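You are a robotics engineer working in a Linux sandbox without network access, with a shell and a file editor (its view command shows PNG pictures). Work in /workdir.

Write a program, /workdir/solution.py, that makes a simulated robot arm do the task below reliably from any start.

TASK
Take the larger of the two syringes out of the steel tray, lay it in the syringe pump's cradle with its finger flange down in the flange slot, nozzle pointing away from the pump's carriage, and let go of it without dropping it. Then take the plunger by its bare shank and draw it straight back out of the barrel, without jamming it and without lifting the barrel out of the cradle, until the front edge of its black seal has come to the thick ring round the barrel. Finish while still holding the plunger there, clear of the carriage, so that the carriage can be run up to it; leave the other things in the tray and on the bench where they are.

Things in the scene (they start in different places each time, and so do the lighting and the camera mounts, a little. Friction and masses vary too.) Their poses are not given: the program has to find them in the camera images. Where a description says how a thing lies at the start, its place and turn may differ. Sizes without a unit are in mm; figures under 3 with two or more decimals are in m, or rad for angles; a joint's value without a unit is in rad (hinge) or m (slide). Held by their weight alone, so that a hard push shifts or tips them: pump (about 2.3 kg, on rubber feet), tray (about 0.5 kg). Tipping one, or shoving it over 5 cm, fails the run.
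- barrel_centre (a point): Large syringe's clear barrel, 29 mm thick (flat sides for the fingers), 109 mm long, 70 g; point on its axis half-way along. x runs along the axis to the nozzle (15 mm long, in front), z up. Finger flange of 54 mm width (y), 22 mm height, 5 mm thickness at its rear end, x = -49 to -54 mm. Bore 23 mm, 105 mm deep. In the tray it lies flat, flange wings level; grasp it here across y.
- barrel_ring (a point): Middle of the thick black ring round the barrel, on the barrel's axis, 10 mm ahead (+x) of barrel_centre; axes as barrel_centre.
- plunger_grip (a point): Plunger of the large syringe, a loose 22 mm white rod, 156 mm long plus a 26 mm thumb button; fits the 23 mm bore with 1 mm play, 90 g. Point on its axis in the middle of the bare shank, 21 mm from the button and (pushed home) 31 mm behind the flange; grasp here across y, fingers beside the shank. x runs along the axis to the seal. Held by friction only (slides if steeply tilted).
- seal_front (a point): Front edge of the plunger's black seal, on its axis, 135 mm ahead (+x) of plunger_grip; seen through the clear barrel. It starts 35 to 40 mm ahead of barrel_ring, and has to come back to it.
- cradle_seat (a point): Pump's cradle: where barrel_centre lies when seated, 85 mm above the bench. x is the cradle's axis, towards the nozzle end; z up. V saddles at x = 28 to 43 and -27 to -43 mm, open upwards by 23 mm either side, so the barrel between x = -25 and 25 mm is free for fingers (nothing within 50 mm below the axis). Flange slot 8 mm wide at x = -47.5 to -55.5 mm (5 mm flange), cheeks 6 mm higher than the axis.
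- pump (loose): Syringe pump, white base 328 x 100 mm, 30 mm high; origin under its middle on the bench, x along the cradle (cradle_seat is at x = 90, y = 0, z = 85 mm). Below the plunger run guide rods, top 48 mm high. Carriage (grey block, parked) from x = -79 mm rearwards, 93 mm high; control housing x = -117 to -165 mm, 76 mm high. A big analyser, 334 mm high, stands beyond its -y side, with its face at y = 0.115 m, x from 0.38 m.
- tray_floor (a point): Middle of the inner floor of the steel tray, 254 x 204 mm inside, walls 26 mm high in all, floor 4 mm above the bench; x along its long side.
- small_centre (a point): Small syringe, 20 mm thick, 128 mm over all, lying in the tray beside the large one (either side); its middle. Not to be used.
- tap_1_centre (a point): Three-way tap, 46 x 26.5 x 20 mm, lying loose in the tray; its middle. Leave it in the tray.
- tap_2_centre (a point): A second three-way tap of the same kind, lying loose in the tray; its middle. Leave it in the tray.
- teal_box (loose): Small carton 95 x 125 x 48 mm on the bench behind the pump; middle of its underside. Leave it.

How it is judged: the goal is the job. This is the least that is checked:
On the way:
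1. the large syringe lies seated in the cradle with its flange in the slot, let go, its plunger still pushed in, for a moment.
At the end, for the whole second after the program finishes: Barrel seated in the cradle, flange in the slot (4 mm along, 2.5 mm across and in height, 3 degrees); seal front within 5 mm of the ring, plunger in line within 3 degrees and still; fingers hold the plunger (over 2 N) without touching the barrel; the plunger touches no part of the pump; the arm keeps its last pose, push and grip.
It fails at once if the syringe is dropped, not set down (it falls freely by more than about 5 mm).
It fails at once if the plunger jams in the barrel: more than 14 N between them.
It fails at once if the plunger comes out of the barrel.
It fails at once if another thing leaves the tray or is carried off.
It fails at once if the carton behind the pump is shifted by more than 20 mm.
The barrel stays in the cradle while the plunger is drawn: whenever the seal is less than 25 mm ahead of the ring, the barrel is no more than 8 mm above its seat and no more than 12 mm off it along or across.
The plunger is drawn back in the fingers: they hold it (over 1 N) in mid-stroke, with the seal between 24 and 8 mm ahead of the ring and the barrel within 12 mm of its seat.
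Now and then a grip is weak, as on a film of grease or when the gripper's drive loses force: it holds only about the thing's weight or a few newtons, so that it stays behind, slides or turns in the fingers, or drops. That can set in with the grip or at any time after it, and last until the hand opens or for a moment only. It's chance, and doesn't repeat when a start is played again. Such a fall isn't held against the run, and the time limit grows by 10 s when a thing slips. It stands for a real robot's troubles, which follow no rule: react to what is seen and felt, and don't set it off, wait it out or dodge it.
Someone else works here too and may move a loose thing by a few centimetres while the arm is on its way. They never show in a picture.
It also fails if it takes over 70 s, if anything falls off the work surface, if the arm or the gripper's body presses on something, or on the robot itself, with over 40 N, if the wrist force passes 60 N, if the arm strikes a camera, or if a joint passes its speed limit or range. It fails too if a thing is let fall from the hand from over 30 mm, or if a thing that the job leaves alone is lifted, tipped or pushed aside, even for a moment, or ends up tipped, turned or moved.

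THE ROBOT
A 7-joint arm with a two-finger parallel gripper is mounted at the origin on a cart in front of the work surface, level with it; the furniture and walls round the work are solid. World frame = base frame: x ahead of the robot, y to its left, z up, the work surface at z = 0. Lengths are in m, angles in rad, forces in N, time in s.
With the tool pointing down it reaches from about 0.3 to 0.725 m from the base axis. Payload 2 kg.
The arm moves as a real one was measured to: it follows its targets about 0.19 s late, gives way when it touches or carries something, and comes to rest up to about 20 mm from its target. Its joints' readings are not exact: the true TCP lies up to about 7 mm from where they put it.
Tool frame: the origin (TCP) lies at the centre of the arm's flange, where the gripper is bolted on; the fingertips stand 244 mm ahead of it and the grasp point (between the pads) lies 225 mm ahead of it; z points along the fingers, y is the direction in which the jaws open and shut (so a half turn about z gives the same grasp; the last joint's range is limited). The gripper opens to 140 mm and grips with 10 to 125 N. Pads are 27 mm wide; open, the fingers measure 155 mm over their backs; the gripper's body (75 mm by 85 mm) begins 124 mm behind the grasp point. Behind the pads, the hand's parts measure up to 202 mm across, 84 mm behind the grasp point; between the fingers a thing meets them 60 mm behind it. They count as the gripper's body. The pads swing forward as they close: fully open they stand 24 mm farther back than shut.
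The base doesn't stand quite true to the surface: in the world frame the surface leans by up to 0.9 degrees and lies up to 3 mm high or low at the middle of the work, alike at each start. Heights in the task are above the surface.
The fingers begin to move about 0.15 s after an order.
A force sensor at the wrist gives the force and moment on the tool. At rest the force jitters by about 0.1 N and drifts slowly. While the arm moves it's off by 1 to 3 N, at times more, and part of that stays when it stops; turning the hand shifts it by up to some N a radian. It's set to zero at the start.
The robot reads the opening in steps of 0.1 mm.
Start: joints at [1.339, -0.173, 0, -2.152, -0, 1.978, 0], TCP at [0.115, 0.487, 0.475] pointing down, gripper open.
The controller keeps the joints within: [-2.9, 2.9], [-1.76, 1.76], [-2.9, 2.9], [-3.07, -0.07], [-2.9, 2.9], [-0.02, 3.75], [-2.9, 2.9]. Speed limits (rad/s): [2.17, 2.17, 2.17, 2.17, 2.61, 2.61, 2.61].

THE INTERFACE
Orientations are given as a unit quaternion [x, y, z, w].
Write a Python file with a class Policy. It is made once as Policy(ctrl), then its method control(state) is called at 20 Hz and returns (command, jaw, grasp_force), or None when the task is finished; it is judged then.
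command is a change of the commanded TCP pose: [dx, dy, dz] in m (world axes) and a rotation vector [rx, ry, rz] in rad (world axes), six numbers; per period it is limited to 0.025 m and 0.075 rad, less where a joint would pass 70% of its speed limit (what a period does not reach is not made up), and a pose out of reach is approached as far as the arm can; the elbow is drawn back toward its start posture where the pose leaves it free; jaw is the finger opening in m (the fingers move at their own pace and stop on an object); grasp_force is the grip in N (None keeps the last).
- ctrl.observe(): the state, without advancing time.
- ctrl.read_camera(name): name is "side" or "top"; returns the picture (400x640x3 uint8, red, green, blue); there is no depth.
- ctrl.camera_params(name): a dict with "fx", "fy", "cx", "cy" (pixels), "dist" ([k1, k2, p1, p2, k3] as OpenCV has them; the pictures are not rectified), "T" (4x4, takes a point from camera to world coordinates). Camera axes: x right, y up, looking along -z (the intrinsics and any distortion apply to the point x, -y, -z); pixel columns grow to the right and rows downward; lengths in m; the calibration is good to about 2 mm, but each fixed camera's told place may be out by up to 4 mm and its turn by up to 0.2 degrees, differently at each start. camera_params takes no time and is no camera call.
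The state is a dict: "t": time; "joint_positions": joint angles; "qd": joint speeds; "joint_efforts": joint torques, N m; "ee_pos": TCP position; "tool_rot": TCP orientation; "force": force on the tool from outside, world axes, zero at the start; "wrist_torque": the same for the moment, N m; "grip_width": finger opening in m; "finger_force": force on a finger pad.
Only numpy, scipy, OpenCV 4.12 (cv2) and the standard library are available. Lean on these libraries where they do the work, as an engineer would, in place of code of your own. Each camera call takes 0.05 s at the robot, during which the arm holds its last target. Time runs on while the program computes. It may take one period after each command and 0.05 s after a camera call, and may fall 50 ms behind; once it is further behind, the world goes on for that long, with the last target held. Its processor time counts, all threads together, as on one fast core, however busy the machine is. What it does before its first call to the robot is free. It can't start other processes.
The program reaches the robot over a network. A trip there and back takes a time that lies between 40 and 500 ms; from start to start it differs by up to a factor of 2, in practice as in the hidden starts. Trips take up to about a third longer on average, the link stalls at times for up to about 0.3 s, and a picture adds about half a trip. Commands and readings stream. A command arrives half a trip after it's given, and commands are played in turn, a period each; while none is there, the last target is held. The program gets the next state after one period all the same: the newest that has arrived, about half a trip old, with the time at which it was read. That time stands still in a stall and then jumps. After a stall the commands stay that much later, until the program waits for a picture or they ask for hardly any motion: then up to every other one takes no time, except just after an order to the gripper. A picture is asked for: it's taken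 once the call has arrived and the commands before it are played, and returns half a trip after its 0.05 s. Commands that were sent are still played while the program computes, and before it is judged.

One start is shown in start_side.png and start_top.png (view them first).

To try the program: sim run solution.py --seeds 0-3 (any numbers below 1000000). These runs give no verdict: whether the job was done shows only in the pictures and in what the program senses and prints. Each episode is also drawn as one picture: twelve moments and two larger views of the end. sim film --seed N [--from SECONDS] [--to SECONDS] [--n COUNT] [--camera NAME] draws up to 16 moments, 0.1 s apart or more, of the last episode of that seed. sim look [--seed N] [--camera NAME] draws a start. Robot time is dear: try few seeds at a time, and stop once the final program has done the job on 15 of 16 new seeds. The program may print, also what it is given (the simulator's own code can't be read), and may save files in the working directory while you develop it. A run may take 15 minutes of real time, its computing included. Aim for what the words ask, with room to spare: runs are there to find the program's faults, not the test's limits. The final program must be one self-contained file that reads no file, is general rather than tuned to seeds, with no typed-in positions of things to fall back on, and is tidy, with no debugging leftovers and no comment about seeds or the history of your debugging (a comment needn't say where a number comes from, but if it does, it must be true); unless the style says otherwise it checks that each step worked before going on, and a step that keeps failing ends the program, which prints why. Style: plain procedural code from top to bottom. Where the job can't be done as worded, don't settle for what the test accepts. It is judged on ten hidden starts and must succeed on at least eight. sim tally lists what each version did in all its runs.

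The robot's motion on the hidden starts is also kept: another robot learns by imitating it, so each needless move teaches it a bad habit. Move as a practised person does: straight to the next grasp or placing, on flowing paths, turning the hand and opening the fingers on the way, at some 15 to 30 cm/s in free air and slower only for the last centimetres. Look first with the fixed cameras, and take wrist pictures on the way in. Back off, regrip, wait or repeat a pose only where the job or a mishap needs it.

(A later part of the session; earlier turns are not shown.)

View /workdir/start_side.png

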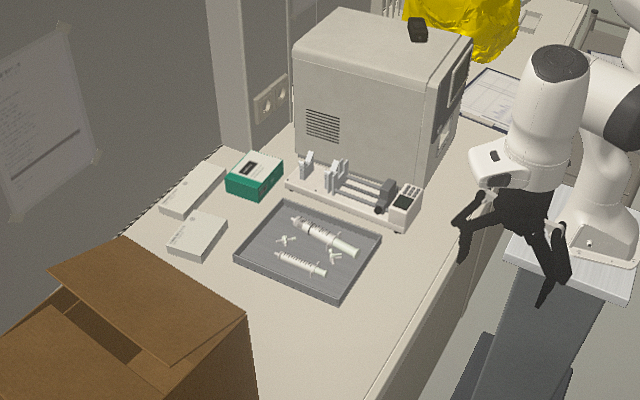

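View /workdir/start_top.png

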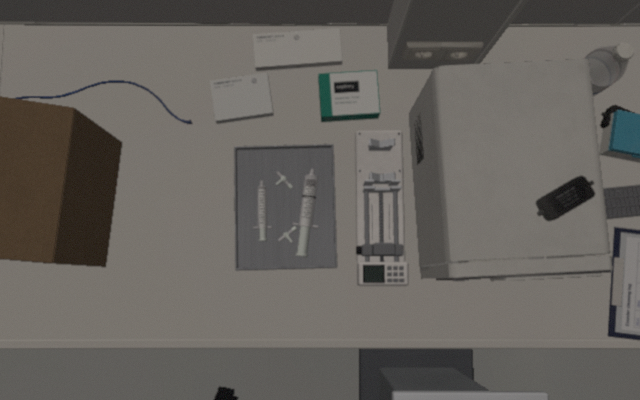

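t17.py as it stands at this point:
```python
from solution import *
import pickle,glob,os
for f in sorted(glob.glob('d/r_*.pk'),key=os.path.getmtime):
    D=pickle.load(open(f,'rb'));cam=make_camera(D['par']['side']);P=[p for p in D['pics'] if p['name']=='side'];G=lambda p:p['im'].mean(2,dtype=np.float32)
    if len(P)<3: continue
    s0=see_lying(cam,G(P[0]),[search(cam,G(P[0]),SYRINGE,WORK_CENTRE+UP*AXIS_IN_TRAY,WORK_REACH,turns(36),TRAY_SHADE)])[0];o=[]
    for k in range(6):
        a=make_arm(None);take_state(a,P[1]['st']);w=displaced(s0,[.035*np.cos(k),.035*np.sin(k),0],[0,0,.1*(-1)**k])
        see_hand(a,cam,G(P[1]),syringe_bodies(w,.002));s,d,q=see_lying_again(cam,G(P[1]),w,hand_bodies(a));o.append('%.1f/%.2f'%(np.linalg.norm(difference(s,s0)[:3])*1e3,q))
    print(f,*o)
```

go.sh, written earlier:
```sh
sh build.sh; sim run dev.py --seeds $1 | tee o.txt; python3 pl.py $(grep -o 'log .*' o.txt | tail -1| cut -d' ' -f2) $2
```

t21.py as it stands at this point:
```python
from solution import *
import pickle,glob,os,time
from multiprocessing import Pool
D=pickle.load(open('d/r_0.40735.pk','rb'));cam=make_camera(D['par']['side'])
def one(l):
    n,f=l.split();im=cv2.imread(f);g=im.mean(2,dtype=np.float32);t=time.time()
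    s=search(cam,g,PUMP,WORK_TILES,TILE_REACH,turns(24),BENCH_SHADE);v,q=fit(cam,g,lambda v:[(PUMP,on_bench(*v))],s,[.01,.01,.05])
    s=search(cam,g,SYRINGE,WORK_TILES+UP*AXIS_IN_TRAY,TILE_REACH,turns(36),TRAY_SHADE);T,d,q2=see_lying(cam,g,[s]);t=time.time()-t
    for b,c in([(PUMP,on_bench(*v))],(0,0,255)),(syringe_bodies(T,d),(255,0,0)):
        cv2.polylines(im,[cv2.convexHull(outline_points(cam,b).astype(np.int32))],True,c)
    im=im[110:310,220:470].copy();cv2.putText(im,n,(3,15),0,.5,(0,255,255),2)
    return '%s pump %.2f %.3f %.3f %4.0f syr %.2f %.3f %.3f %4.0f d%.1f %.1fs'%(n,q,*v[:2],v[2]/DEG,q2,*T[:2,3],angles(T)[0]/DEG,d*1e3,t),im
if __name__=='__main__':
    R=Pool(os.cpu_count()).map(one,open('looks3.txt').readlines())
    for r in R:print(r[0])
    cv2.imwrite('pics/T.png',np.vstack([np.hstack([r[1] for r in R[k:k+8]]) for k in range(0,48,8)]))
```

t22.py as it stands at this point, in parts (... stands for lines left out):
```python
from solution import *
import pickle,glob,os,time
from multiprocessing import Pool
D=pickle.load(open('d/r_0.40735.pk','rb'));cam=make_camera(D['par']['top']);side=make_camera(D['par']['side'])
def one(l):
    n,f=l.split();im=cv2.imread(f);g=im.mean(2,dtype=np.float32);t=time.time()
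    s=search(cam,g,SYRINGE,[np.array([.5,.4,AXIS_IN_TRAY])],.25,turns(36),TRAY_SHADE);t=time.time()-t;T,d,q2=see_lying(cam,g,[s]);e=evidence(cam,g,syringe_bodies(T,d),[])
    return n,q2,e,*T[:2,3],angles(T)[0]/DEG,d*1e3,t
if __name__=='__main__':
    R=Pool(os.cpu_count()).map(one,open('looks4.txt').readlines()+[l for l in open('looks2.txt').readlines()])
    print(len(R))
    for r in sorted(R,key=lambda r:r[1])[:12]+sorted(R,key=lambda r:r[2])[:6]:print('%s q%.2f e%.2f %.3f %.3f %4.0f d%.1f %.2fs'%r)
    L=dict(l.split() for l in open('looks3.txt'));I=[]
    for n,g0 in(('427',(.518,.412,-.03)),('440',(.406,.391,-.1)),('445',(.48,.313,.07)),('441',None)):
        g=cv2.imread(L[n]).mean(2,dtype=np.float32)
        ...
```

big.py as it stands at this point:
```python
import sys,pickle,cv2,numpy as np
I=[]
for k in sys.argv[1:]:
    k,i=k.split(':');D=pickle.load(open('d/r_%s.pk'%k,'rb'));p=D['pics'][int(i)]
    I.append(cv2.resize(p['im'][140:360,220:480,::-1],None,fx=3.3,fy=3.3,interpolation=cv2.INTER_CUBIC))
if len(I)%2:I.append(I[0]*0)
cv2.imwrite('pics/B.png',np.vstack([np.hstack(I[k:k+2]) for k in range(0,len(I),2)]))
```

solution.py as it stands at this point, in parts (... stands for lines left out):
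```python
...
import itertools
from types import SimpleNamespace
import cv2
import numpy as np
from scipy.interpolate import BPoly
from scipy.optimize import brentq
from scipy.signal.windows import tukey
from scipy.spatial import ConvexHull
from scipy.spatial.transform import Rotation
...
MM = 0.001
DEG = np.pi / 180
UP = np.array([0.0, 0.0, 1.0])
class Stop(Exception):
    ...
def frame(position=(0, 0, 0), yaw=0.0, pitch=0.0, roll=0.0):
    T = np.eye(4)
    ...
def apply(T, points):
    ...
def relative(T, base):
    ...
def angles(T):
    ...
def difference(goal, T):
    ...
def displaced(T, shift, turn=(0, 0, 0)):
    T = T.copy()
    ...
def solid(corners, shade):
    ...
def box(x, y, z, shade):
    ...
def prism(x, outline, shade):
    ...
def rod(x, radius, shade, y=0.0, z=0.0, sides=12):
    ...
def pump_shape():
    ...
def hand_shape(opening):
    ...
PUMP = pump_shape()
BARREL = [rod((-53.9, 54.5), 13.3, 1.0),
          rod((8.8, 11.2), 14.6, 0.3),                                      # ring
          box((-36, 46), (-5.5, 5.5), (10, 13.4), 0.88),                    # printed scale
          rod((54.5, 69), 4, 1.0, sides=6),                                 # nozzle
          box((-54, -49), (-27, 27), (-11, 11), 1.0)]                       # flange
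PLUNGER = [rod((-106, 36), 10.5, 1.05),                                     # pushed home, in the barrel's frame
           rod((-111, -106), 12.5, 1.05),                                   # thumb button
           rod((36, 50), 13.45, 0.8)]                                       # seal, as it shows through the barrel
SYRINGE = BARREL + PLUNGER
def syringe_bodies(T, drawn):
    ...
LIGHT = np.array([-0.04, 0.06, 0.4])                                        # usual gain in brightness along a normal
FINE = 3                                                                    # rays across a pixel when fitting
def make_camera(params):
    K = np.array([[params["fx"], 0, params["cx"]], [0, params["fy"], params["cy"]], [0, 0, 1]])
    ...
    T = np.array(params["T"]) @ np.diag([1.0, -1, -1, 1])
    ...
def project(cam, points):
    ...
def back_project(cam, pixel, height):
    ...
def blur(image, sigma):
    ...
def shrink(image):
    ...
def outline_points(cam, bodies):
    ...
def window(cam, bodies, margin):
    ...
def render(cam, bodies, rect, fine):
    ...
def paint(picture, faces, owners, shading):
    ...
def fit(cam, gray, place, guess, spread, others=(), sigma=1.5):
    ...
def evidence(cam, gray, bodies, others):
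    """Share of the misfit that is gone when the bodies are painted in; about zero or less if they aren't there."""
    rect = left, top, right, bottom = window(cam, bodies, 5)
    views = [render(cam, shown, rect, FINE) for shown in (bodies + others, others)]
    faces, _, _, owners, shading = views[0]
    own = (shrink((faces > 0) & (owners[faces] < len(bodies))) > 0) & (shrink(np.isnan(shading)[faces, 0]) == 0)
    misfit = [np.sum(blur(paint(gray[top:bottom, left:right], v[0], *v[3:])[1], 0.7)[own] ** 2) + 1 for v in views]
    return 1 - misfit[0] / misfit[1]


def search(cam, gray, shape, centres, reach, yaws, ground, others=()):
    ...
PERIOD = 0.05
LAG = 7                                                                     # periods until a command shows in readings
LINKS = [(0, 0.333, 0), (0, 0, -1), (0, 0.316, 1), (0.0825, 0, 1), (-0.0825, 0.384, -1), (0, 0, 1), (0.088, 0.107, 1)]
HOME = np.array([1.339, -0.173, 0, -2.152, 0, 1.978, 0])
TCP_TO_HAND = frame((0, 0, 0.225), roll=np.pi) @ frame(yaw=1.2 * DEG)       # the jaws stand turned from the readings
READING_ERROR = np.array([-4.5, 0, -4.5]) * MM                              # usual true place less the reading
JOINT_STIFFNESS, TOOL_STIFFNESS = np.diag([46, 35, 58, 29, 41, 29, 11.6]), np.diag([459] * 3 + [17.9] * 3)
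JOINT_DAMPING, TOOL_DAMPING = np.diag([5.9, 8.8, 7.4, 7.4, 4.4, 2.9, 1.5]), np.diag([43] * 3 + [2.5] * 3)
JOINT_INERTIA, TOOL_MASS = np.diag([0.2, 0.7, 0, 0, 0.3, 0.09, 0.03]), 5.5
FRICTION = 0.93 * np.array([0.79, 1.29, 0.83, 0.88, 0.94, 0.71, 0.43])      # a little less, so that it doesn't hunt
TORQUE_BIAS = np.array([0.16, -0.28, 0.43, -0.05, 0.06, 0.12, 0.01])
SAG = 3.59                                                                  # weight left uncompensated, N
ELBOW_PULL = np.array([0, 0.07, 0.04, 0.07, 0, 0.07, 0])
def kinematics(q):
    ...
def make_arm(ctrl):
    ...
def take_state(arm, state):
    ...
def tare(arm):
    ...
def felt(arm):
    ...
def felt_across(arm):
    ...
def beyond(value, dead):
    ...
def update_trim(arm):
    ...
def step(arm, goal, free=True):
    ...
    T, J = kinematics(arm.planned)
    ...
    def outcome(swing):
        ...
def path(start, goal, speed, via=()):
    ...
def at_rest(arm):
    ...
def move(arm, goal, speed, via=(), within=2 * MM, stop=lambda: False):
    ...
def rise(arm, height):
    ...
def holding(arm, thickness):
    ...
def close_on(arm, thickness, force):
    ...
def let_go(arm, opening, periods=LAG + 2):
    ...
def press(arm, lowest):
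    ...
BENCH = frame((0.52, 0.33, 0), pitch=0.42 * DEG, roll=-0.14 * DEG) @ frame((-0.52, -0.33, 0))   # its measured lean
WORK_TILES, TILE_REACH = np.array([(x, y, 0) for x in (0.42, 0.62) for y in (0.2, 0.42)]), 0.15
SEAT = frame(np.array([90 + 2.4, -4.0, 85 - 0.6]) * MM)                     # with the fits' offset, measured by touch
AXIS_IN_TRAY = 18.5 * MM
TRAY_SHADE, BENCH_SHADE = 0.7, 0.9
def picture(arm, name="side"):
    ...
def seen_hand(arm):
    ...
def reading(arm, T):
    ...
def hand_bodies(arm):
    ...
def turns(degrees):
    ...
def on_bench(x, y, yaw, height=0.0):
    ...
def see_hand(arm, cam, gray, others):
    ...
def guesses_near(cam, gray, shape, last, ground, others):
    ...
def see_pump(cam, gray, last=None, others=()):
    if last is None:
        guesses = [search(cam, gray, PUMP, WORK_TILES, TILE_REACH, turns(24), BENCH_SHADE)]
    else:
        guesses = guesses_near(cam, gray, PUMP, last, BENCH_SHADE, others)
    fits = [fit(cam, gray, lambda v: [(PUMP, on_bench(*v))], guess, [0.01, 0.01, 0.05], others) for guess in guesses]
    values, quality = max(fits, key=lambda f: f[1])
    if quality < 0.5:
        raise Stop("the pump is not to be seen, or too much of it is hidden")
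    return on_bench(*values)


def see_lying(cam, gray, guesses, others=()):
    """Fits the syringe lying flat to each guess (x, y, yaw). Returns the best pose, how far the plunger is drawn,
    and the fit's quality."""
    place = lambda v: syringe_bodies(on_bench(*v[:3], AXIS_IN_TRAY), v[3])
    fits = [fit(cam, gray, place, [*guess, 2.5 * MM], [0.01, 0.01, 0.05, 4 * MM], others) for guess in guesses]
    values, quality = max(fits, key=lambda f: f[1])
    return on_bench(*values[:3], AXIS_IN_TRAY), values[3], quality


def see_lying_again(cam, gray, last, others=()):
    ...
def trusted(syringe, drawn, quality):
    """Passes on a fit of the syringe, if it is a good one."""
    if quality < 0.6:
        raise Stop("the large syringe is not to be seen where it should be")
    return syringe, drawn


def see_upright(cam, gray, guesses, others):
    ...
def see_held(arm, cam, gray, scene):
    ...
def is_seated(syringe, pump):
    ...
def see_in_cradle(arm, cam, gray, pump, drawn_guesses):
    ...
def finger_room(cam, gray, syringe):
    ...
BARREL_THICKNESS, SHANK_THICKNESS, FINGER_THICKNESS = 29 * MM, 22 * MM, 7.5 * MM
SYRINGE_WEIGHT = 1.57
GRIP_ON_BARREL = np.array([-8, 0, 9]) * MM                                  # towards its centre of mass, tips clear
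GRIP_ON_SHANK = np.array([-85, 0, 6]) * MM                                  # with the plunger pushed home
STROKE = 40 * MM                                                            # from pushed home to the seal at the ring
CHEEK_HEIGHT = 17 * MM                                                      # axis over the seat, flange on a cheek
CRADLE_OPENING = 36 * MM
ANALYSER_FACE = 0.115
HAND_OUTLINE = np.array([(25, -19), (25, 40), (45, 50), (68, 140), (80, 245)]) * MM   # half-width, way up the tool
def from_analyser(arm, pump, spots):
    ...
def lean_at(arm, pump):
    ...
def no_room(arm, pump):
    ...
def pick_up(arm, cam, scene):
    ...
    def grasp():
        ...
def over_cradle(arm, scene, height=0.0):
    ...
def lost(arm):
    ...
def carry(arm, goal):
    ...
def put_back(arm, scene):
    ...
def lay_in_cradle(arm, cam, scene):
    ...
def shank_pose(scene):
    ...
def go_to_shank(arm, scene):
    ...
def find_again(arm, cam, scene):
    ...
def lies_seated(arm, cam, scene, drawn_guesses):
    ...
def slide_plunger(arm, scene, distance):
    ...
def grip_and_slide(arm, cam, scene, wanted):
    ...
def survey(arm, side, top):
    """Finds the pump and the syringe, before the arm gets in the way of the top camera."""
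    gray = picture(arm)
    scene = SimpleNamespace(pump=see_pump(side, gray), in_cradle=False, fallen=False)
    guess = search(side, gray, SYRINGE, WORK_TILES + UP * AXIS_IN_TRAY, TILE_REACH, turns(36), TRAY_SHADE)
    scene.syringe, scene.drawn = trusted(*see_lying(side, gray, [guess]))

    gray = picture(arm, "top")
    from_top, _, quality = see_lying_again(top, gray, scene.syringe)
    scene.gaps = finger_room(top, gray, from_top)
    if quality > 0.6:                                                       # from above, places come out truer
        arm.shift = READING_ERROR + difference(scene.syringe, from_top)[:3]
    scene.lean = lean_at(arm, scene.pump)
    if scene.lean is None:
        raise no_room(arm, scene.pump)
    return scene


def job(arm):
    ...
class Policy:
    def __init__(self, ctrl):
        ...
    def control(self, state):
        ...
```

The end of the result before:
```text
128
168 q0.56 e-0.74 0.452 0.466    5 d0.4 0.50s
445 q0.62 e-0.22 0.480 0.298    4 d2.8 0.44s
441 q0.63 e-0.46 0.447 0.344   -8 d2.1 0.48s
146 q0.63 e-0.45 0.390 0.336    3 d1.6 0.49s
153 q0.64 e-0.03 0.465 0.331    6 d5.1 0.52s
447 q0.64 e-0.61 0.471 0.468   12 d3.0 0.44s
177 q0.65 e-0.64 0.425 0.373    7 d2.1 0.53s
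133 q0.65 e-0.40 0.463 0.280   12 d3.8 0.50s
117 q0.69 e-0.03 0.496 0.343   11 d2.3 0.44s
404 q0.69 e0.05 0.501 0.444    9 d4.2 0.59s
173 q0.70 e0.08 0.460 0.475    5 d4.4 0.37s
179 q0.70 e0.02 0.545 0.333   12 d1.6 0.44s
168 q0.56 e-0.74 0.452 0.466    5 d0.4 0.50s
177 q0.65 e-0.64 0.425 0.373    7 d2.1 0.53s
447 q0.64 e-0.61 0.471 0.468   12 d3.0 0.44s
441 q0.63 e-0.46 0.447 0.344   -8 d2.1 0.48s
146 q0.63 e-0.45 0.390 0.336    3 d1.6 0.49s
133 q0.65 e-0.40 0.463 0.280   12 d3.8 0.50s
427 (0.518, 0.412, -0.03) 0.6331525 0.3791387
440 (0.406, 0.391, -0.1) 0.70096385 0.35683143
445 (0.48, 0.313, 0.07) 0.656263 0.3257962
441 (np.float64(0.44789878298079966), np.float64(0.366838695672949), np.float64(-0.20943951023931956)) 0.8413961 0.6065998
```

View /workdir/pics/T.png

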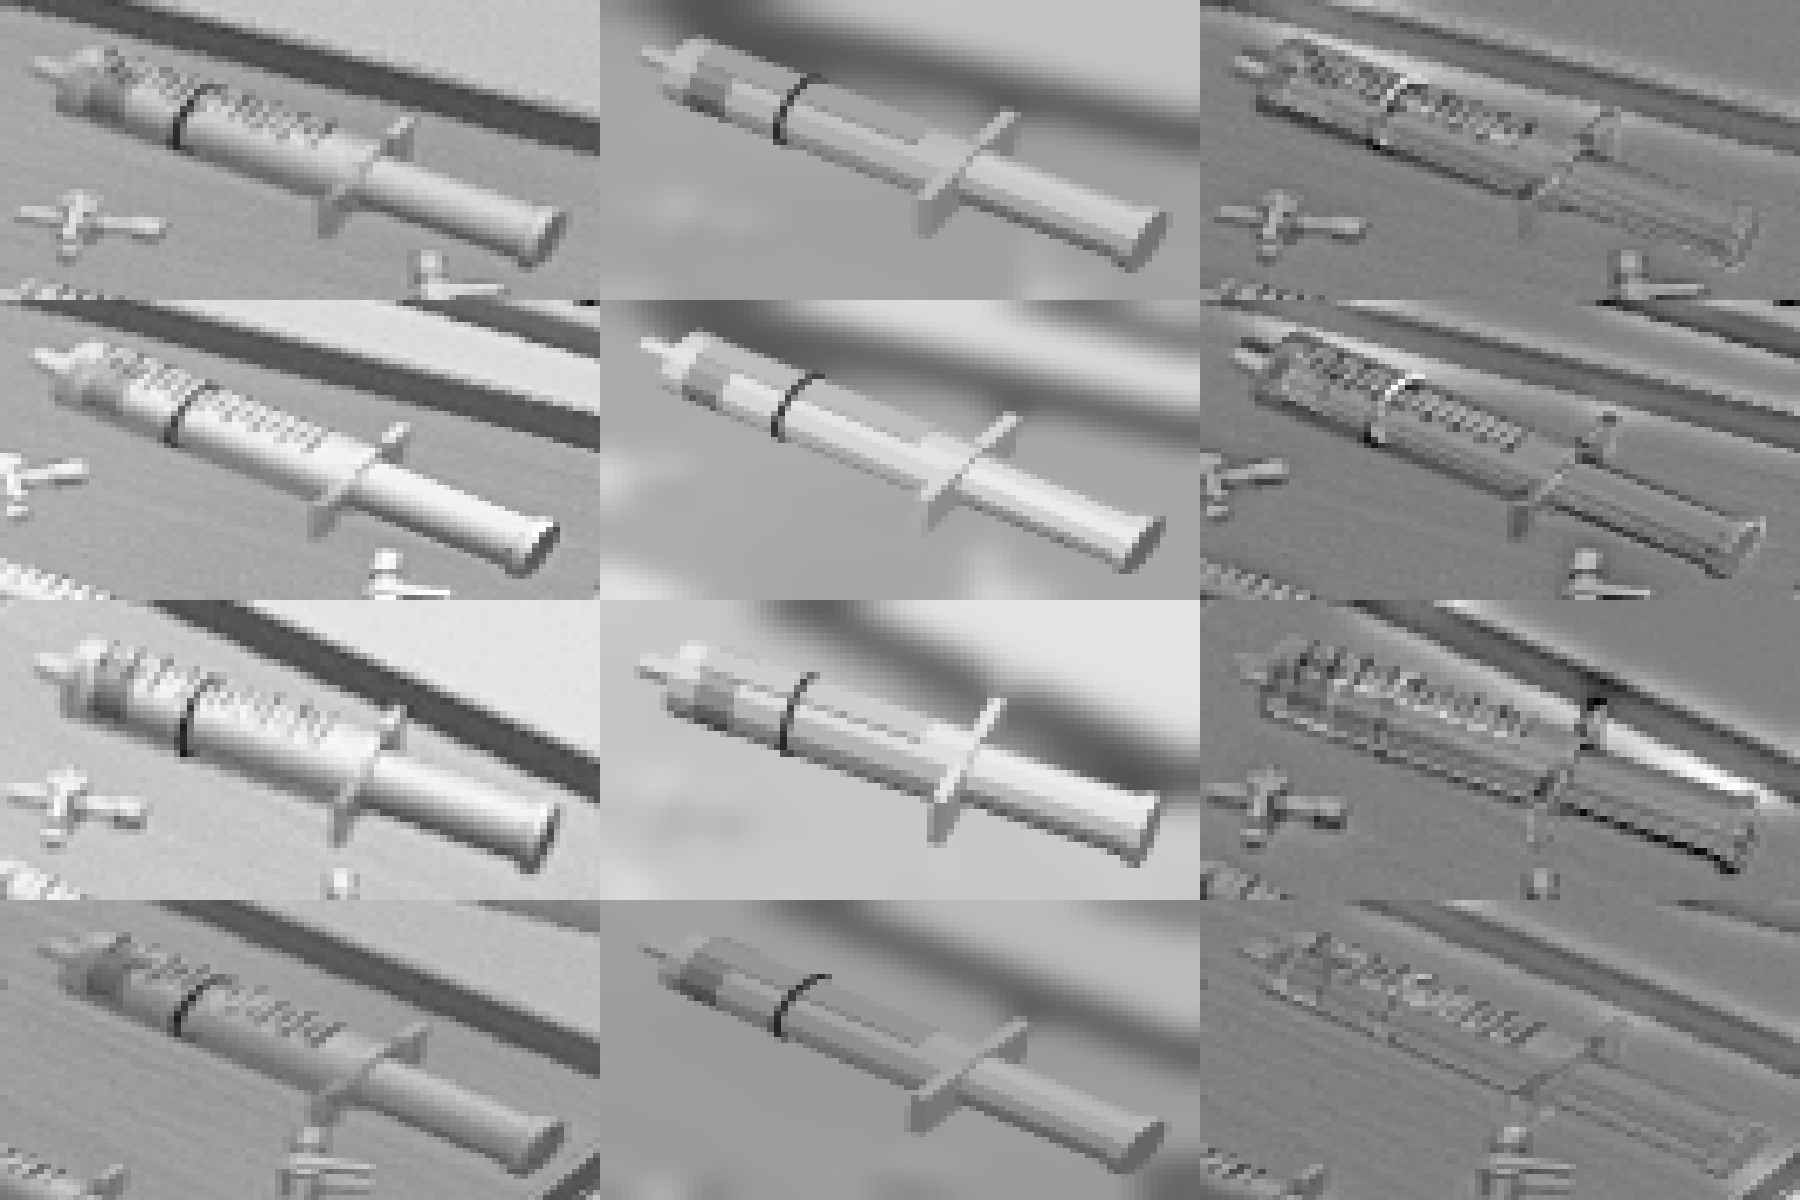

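```bash
cd /workdir && python3 - <<'E'
s=open('solution.py').read()
def rep(a,b):
    global s
    assert s.count(a)==1,a
    s=s.replace(a,b)
rep("TILE_REACH, turns(36), TRAY_SHADE)","TILE_REACH, turns(36), TRAY_SHADE,\n                   [(PUMP, scene.pump)])")
rep('''    if quality < 0.6:
        raise Stop("the large''','''    if quality < 0.5:
        raise Stop("the large''')
rep("    if quality > 0.6:                                                       # from","    if quality > 0.5:                                                       # from")
open('solution.py','w').write(s)
E
sed -i 's/turns(36),TRAY_SHADE)/turns(36),TRAY_SHADE,[(PUMP,on_bench(*v))])/' t21.py; python3 t21.py | sort -k8 | head -6
cat > t23.py <<'E'
from solution import *
import pickle
from multiprocessing import Pool
D=pickle.load(open('d/r_0.40735.pk','rb'));cam=make_camera(D['par']['top'])
def one(l):
    n,f=l.split();im=cv2.imread(f);g=im.mean(2,dtype=np.float32)
    T,d,q2=see_lying(cam,g,[search(cam,g,SYRINGE,[np.array([.5,.4,AXIS_IN_TRAY])],.25,turns(36),TRAY_SHADE)]);gaps=finger_room(cam,g,T)
    X,Y=np.meshgrid(np.arange(-60,60,.5),np.arange(-50,50,.5));px=project(cam,apply(T,np.c_[X.ravel(),Y.ravel(),0*X.ravel()]*MM)).reshape(200,240,2).astype(np.float32)
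    o=cv2.remap(im,px,None,cv2.INTER_CUBIC)
    for s,gp in zip((-1,1),gaps):
        a=14.5+gp*1e3;cv2.rectangle(o,(int(120-43),int(100+2*s*a)),(int(120+11),int(100+2*s*(a+7.5))),(0,0,255))
    cv2.putText(o,n,(3,15),0,.5,(0,0,0),2);return o
if __name__=='__main__':
    R=Pool().map(one,open('looks4.txt').readlines());cv2.imwrite('pics/T.png',np.vstack([np.hstack(R[k:k+8]) for k in range(0,48,8)]))
E
python3 t23.py
```

View /workdir/pics/T.png

```text
445 pump 0.56 0.598 0.096    2 syr 0.57 0.480 0.313    4 d6.1 2.5s
427 pump 0.88 0.452 0.226   -0 syr 0.66 0.518 0.412   -2 d5.0 2.4s
440 pump 0.79 0.420 0.251    1 syr 0.73 0.406 0.391   -6 d3.9 2.3s
420 pump 0.89 0.460 0.197   -1 syr 0.78 0.496 0.341   12 d3.2 2.4s
414 pump 0.85 0.454 0.250   -4 syr 0.79 0.499 0.389  -11 d2.4 2.4s
447 pump 0.86 0.494 0.196   -0 syr 0.81 0.496 0.478   13 d4.7 2.3s
```

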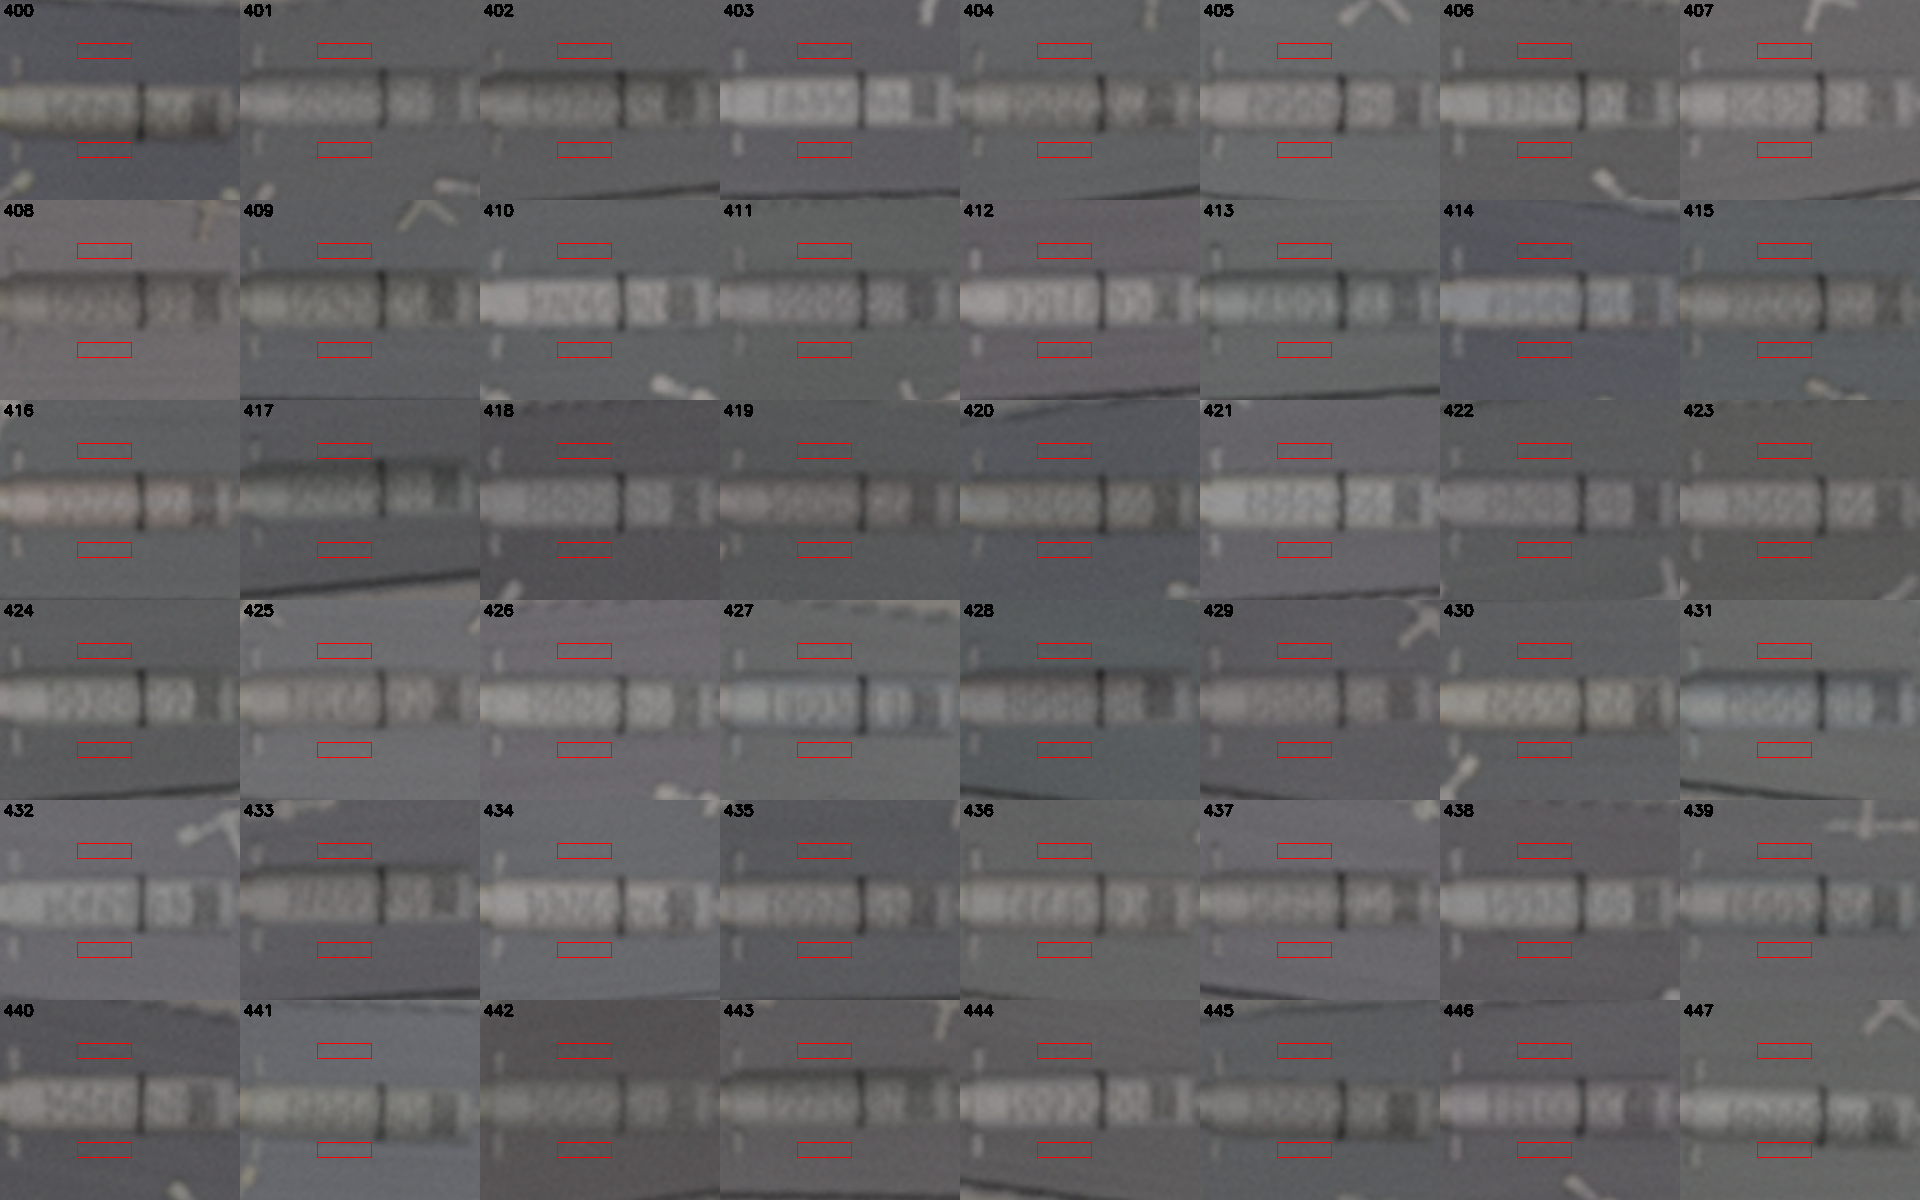

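```bash
cd /workdir && python3 - <<'E'
s=open('solution.py').read()
def rep(a,b):
    global s
    assert s.count(a)==1,a
    s=s.replace(a,b)
rep('''    values, quality = max(fits, key=lambda f: f[1])
    return on_bench(*values[:3], AXIS_IN_TRAY)''','''    values, quality = max(fits, key=lambda f: evidence(cam, gray, place(f[0]), others)) if fits[1:] else fits[0]
    return on_bench(*values[:3], AXIS_IN_TRAY)''')
rep("for shown in (bodies + others, others)]","for shown in ([*bodies, *others], others)]")
open('solution.py','w').write(s)
E
python3 t17.py 2>&1 | tail -1 >/dev/null; sed -i 's/^VERB = 1/VERB = 0/' devhook.py; sh go.sh 302,304,427,441 0
```

```text
seed 302: ran (18.05 s, 1.7 s of it while the program computed)
  peaks (forces smoothed over 0.04 s; joint_speed as a share of its limit): {'wrist_N': 3.17, 'joint_speed': 0.36}; upsets: ['pump was moved 35 mm at 3.5 s']
  printed:
    1.5-5.7 pick_up True
    5.7-12.4 lay_in_cradle True miss [-0.9  2.8  2.1] lean 13 gaps [0.0065 0.0065] held [ 7.4 -0.  -8.8]
    12.4-13.9 go_to_shank None
    14.7-16.4 slide_plunger True
    Done: the seal is +1.1 mm from the ring.
    p89 s88 s86 s87 h94 s89 p91 p91 h88 s92 s92 s89 s88 log 0.40735
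seed 304: ran (18.0 s, 1.77 s of it while the program computed)
  peaks (forces smoothed over 0.04 s; joint_speed as a share of its limit): {'wrist_N': 2.93, 'joint_speed': 0.28}
  printed:
    1.5-6.7 pick_up True
    6.7-12.0 lay_in_cradle True miss [0.6 0.5 1.1] lean 1 gaps [0.0065 0.0065] held [ 7.   0.6 -9.4]
    12.0-13.6 go_to_shank None
    14.6-16.2 slide_plunger True
    Done: the seal is -1.2 mm from the ring.
    p79 s81 s74 s75 h78 s91 p91 h84 s91 s87 s86 s86 log 0.38946
seed 427: ran (18.12 s, 1.8 s of it while the program computed)
  peaks (forces smoothed over 0.04 s; joint_speed as a share of its limit): {'wrist_N': 3.16, 'joint_speed': 0.29}; upsets: ['pump was moved 23 mm at 4.2 s']
  printed:
    1.7-6.3 pick_up True
    6.3-12.1 lay_in_cradle True miss [0.2 1.2 1.3] lean 4 gaps [0.0065 0.0065] held [ 7.6  0.8 -8.9]
    12.1-13.8 go_to_shank None
    14.8-16.4 slide_plunger True
    Done: the seal is -0.7 mm from the ring.
    p91 s59 s78 h95 s83 h95 p91 p32 h94 s90 s89 s88 s88 log 0.39259
seed 441: ran (17.23 s, 2.17 s of it while the program computed)
  peaks (forces smoothed over 0.04 s; joint_speed as a share of its limit): {'wrist_N': 2.75, 'joint_speed': 0.27}; upsets: ['pump was moved 18 mm at 3.5 s']
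  printed:
    1.6-6.1 pick_up True
    6.1-11.1 lay_in_cradle True miss [-0.1  1.9  0.8] lean 1 gaps [0.0065 0.0065] held [ 7.7  0.4 -9.1]
    11.1-12.7 go_to_shank None
    13.4-15.0 slide_plunger True
    Done: the seal is -1.4 mm from the ring.
    p91 s83 s61 s80 h93 s89 p91 p91 h96 s92 s79 s74 s74 s74 s70 s66 log 0.40964
seed 302 drawn, picture: /workdir/pics/film_57_302.png
seed 304 drawn, picture: /workdir/pics/film_57_304.png
seed 427 drawn, picture: /workdir/pics/film_57_427.png
seed 441 drawn, picture: /workdir/pics/film_57_441.png
4 run
```

```bash
cd /workdir && awk 'length>120{print FNR": "$0}' solution.py; sim run solution.py --seeds 500-507
```

```text
seed 500: ran (3.11 s, 1.35 s of it while the program computed)
  peaks (forces smoothed over 0.04 s; joint_speed as a share of its limit): {'wrist_N': 0.04, 'joint_speed': 0.0}
  printed:
    Stopped: no room for the fingers: the cradle's axis is +18 mm from the analyser's face
seed 501: ran (16.39 s, 1.49 s of it while the program computed)
  peaks (forces smoothed over 0.04 s; joint_speed as a share of its limit): {'wrist_N': 2.9, 'joint_speed': 0.29}
  printed:
    Done: the seal is -1.1 mm from the ring.
seed 502: ran (18.2 s, 1.71 s of it while the program computed)
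  peaks (forces smoothed over 0.04 s; joint_speed as a share of its limit): {'wrist_N': 2.81, 'joint_speed': 0.29}; upsets: ['pump was moved 20 mm at 7.2 s']
  printed:
    Done: the seal is -1.5 mm from the ring.
seed 503: ran (16.45 s, 1.49 s of it while the program computed)
  peaks (forces smoothed over 0.04 s; joint_speed as a share of its limit): {'wrist_N': 3.01, 'joint_speed': 0.28}
  printed:
    Done: the seal is -0.2 mm from the ring.
seed 504: ran (16.74 s, 1.48 s of it while the program computed)
  peaks (forces smoothed over 0.04 s; joint_speed as a share of its limit): {'wrist_N': 2.87, 'joint_speed': 0.29}
  printed:
    Done: the seal is -1.1 mm from the ring.
seed 505: ran (16.87 s, 1.61 s of it while the program computed)
  peaks (forces smoothed over 0.04 s; joint_speed as a share of its limit): {'wrist_N': 2.8, 'joint_speed': 0.27}
  printed:
    Done: the seal is -0.6 mm from the ring.
seed 506: ran (18.07 s, 1.71 s of it while the program computed)
  peaks (forces smoothed over 0.04 s; joint_speed as a share of its limit): {'wrist_N': 3.09, 'joint_speed': 0.26}; upsets: ['pump was moved 34 mm at 6.5 s']
  printed:
    Done: the seal is -1.3 mm from the ring.
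seed 507: ran (17.78 s, 1.81 s of it while the program computed)
  peaks (forces smoothed over 0.04 s; joint_speed as a share of its limit): {'wrist_N': 2.98, 'joint_speed': 0.27}
  printed:
    Done: the seal is -1.3 mm from the ring.
seed 501 drawn, picture: /workdir/pics/film_65_501.png
seed 502 drawn, picture: /workdir/pics/film_65_502.png
seed 503 drawn, picture: /workdir/pics/film_65_503.png
seed 504 drawn, picture: /workdir/pics/film_65_504.png
seed 505 drawn, picture: /workdir/pics/film_65_505.png
seed 506 drawn, picture: /workdir/pics/film_65_506.png
seed 507 drawn, picture: /workdir/pics/film_65_507.png
8 run
```

```bash
cd /workdir && sim run solution.py --seeds 508-515
```

```text
seed 508: ran (2.91 s, 1.09 s of it while the program computed)
  peaks (forces smoothed over 0.04 s; joint_speed as a share of its limit): {'wrist_N': 0.04, 'joint_speed': 0.0}
  printed:
    Stopped: no room for the fingers: the cradle's axis is -7 mm from the analyser's face
seed 509: ran (17.55 s, 1.73 s of it while the program computed)
  peaks (forces smoothed over 0.04 s; joint_speed as a share of its limit): {'wrist_N': 2.96, 'joint_speed': 0.26}
  printed:
    Done: the seal is -1.0 mm from the ring.
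seed 510: ran (3.04 s, 1.29 s of it while the program computed)
  peaks (forces smoothed over 0.04 s; joint_speed as a share of its limit): {'wrist_N': 0.04, 'joint_speed': 0.0}
  printed:
    Stopped: no room for the fingers: the cradle's axis is +9 mm from the analyser's face
seed 511: ran (2.94 s, 1.23 s of it while the program computed)
  peaks (forces smoothed over 0.04 s; joint_speed as a share of its limit): {'wrist_N': 0.04, 'joint_speed': 0.0}
  printed:
    Stopped: no room for the fingers: the cradle's axis is +17 mm from the analyser's face
seed 512: ran (17.2 s, 2.21 s of it while the program computed)
  peaks (forces smoothed over 0.04 s; joint_speed as a share of its limit): {'wrist_N': 3.13, 'joint_speed': 0.28}
  printed:
    The syringe did not come to rest where expected.
    Done: the seal is -0.5 mm from the ring.
seed 513: ran (16.63 s, 1.7 s of it while the program computed)
  peaks (forces smoothed over 0.04 s; joint_speed as a share of its limit): {'wrist_N': 3.02, 'joint_speed': 0.26}; upsets: ['pump was moved 31 mm at 3.5 s']
  printed:
    Done: the seal is -1.6 mm from the ring.
seed 514: ran (17.55 s, 1.84 s of it while the program computed)
  peaks (forces smoothed over 0.04 s; joint_speed as a share of its limit): {'wrist_N': 2.82, 'joint_speed': 0.26}
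  printed:
    Done: the seal is -1.0 mm from the ring.
seed 515: ran (17.94 s, 1.72 s of it while the program computed)
  peaks (forces smoothed over 0.04 s; joint_speed as a share of its limit): {'wrist_N': 2.74, 'joint_speed': 0.31}
  printed:
    Done: the seal is -0.4 mm from the ring.
seed 509 drawn, picture: /workdir/pics/film_73_509.png
seed 512 drawn, picture: /workdir/pics/film_73_512.png
seed 513 drawn, picture: /workdir/pics/film_73_513.png
seed 514 drawn, picture: /workdir/pics/film_73_514.png
seed 515 drawn, picture: /workdir/pics/film_73_515.png
8 run
```

```bash
cd /workdir && python3 - <<'E'
import cv2,numpy as np,subprocess,glob
I=[]
for s in 500,508,510,511:
    r=[]
    for c,sl in(('side',np.s_[90:260,220:470]),('top',np.s_[110:330,250:574])):
        f=subprocess.check_output(['sim','look','--seed',str(s),'--camera',c],text=True).split()[1];r.append(cv2.resize(cv2.imread(f)[sl],(500,340),interpolation=cv2.INTER_CUBIC))
    I.append(np.vstack(r))
cv2.imwrite('pics/B.png',np.hstack(I))
E=[]
for f in sorted(glob.glob('pics/film_65_*.png')+glob.glob('pics/film_73_*.png')):
    o=cv2.resize(cv2.imread(f)[810:960,880:1080],(500,375),interpolation=cv2.INTER_CUBIC);cv2.putText(o,f[-7:-4],(5,20),0,.7,(0,255,255),2);E.append(o)
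cv2.imwrite('pics/T.png',np.vstack([np.hstack(E[k:k+4]) for k in (0,4,8)]))
E
sim tally | tail -14; sed -i 's/^VERB = 0/VERB = 1/' devhook.py; sh go.sh 512 7
```

View /workdir/pics/B.png

View /workdir/pics/T.png

```text
versions 1-14: 33 runs
version 15, dev.py: 1 runs, on seeds 202; peak wrist force 5 N, highest fall 5 mm, largest shift of a thing to be left alone 0 mm
version 16, dev.py: 1 runs, on seeds 200; peak wrist force 6 N, highest fall 39 mm, largest shift of a thing to be left alone 40 mm
version 17, dev.py: 1 runs, on seeds 203; peak wrist force 4 N, highest fall 42 mm, largest shift of a thing to be left alone 5 mm
version 18, dev.py: 1 runs, on seeds 203; peak wrist force 3 N, highest fall 43 mm, largest shift of a thing to be left alone 5 mm
version 19, dev.py: 1 runs, on seeds 200; peak wrist force 3 N, highest fall 15 mm, largest shift of a thing to be left alone 0 mm
version 20, dev.py: 1 runs, on seeds 203; peak wrist force 4 N, highest fall 44 mm, largest shift of a thing to be left alone 8 mm
version 21, dev.py: 1 runs, on seeds 112; peak wrist force 3 N, highest fall 0 mm, largest shift of a thing to be left alone 0 mm
version 22, dev.py: 1 runs, on seeds 202; peak wrist force 4 N, highest fall 2 mm, largest shift of a thing to be left alone 0 mm
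version 23, solution.py: 8 runs, on seeds 300-307; peak wrist force 7 N, highest fall 0 mm, largest shift of a thing to be left alone 0 mm
version 24, dev.py: 4 runs, on seeds 302,304-305,307; peak wrist force 7 N, highest fall 0 mm, largest shift of a thing to be left alone 0 mm
version 25, dev.py: 4 runs, on seeds 302,304,427,441; peak wrist force 3 N, highest fall 0 mm, largest shift of a thing to be left alone 0 mm
version 26, solution.py as it stands: 16 runs, on seeds 500-515; peak wrist force 3 N, highest fall 1 mm, largest shift of a thing to be left alone 0 mm
seed 512: ran (23.49 s, 2.73 s of it while the program computed)
  peaks (forces smoothed over 0.04 s; joint_speed as a share of its limit): {'wrist_N': 2.99, 'joint_speed': 0.28}
  printed:
        pump 491.8 191.0 -5.2 q0.91
        syr 487.9 477.5 -3.6 4.7 q0.86
        syr 488.9 478.5 -3.6 3.2 q0.67
        hand -6.5 -7.8 q0.92
        syr 487.8 477.9 -3.6 4.8 q0.90
    5.1-5.7 close_on True
    1.4-5.7 pick_up True
        pump 491.7 191.0 -5.2 q0.91
        hand -7.8 -8.3 q0.54
        syr -3.8 4.3 -1.3 q0.73
        syr -0.2 -4.8 -1.3 6.5 q0.73
        syr -0.8 -11.6 8.4 6.1 q0.83
        syr -3.3 -11.9 18.2 5.2 q0.84
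        syr -2.8 -8.5 29.1 0.7 q0.68
        syr 11.9 1.0 -0.8 -4.6 q0.66
    10.4-12.2 press True [ 0.1 -0.4  5.3] z over aim 0.9 dxy [ 0.1 -0.5]
    5.7-12.2 lay_in_cradle True miss [ 0.1 -0.5  0.9] lean 4 gaps [0.0065 0.0065] held [  9.1   0.  -21.6]
    12.2-13.7 go_to_shank None
        syr -0.4 0.0 -0.6 4.0 q0.87
    13.9-14.4 close_on True
    14.4-14.7 slide_plunger False
        syr -0.0 -0.2 -0.2 4.2 q0.62
        syr -0.2 -0.2 -0.3 3.9 q0.62
        syr -0.0 -0.0 -0.0 4.1 q0.62
        syr -0.1 1.1 -9.1 5.6 q0.49
        syr -3.0 -7.5 -8.7 2.6 q0.54
    The plunger is out by 4.1 mm, not held at 40 mm as wanted.
    16.9-17.4 close_on True
    17.4-19.0 slide_plunger True
        syr -0.0 -0.3 0.1 43.4 q0.81
        syr 0.1 -0.4 -0.1 42.8 q0.81
    The plunger is out by 43.4 mm, not held at 40 mm as wanted.
    19.2-20.4 slide_plunger True
        syr -0.1 -0.2 -0.2 49.0 q0.86
        syr 0.1 -0.3 -0.1 42.8 q0.82
    The plunger is out by 49.0 mm, not held at 40 mm as wanted.
    20.6-21.8 slide_plunger True
        syr 0.1 -0.2 -0.0 40.3 q0.87
        syr -0.4 0.0 -0.1 39.3 q0.87
    Done: the seal is -0.3 mm from the ring.
    p91 s86 s67 h92 s90 p91 h54 s73 s73 s83 s84 s68 s66 s87 s62 s62 s62 s49 s54 s81 s81 s86 s82 s87 s87 log 0.39716
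seed 512 drawn, picture: /workdir/pics/film_74_512.png
1 run
```

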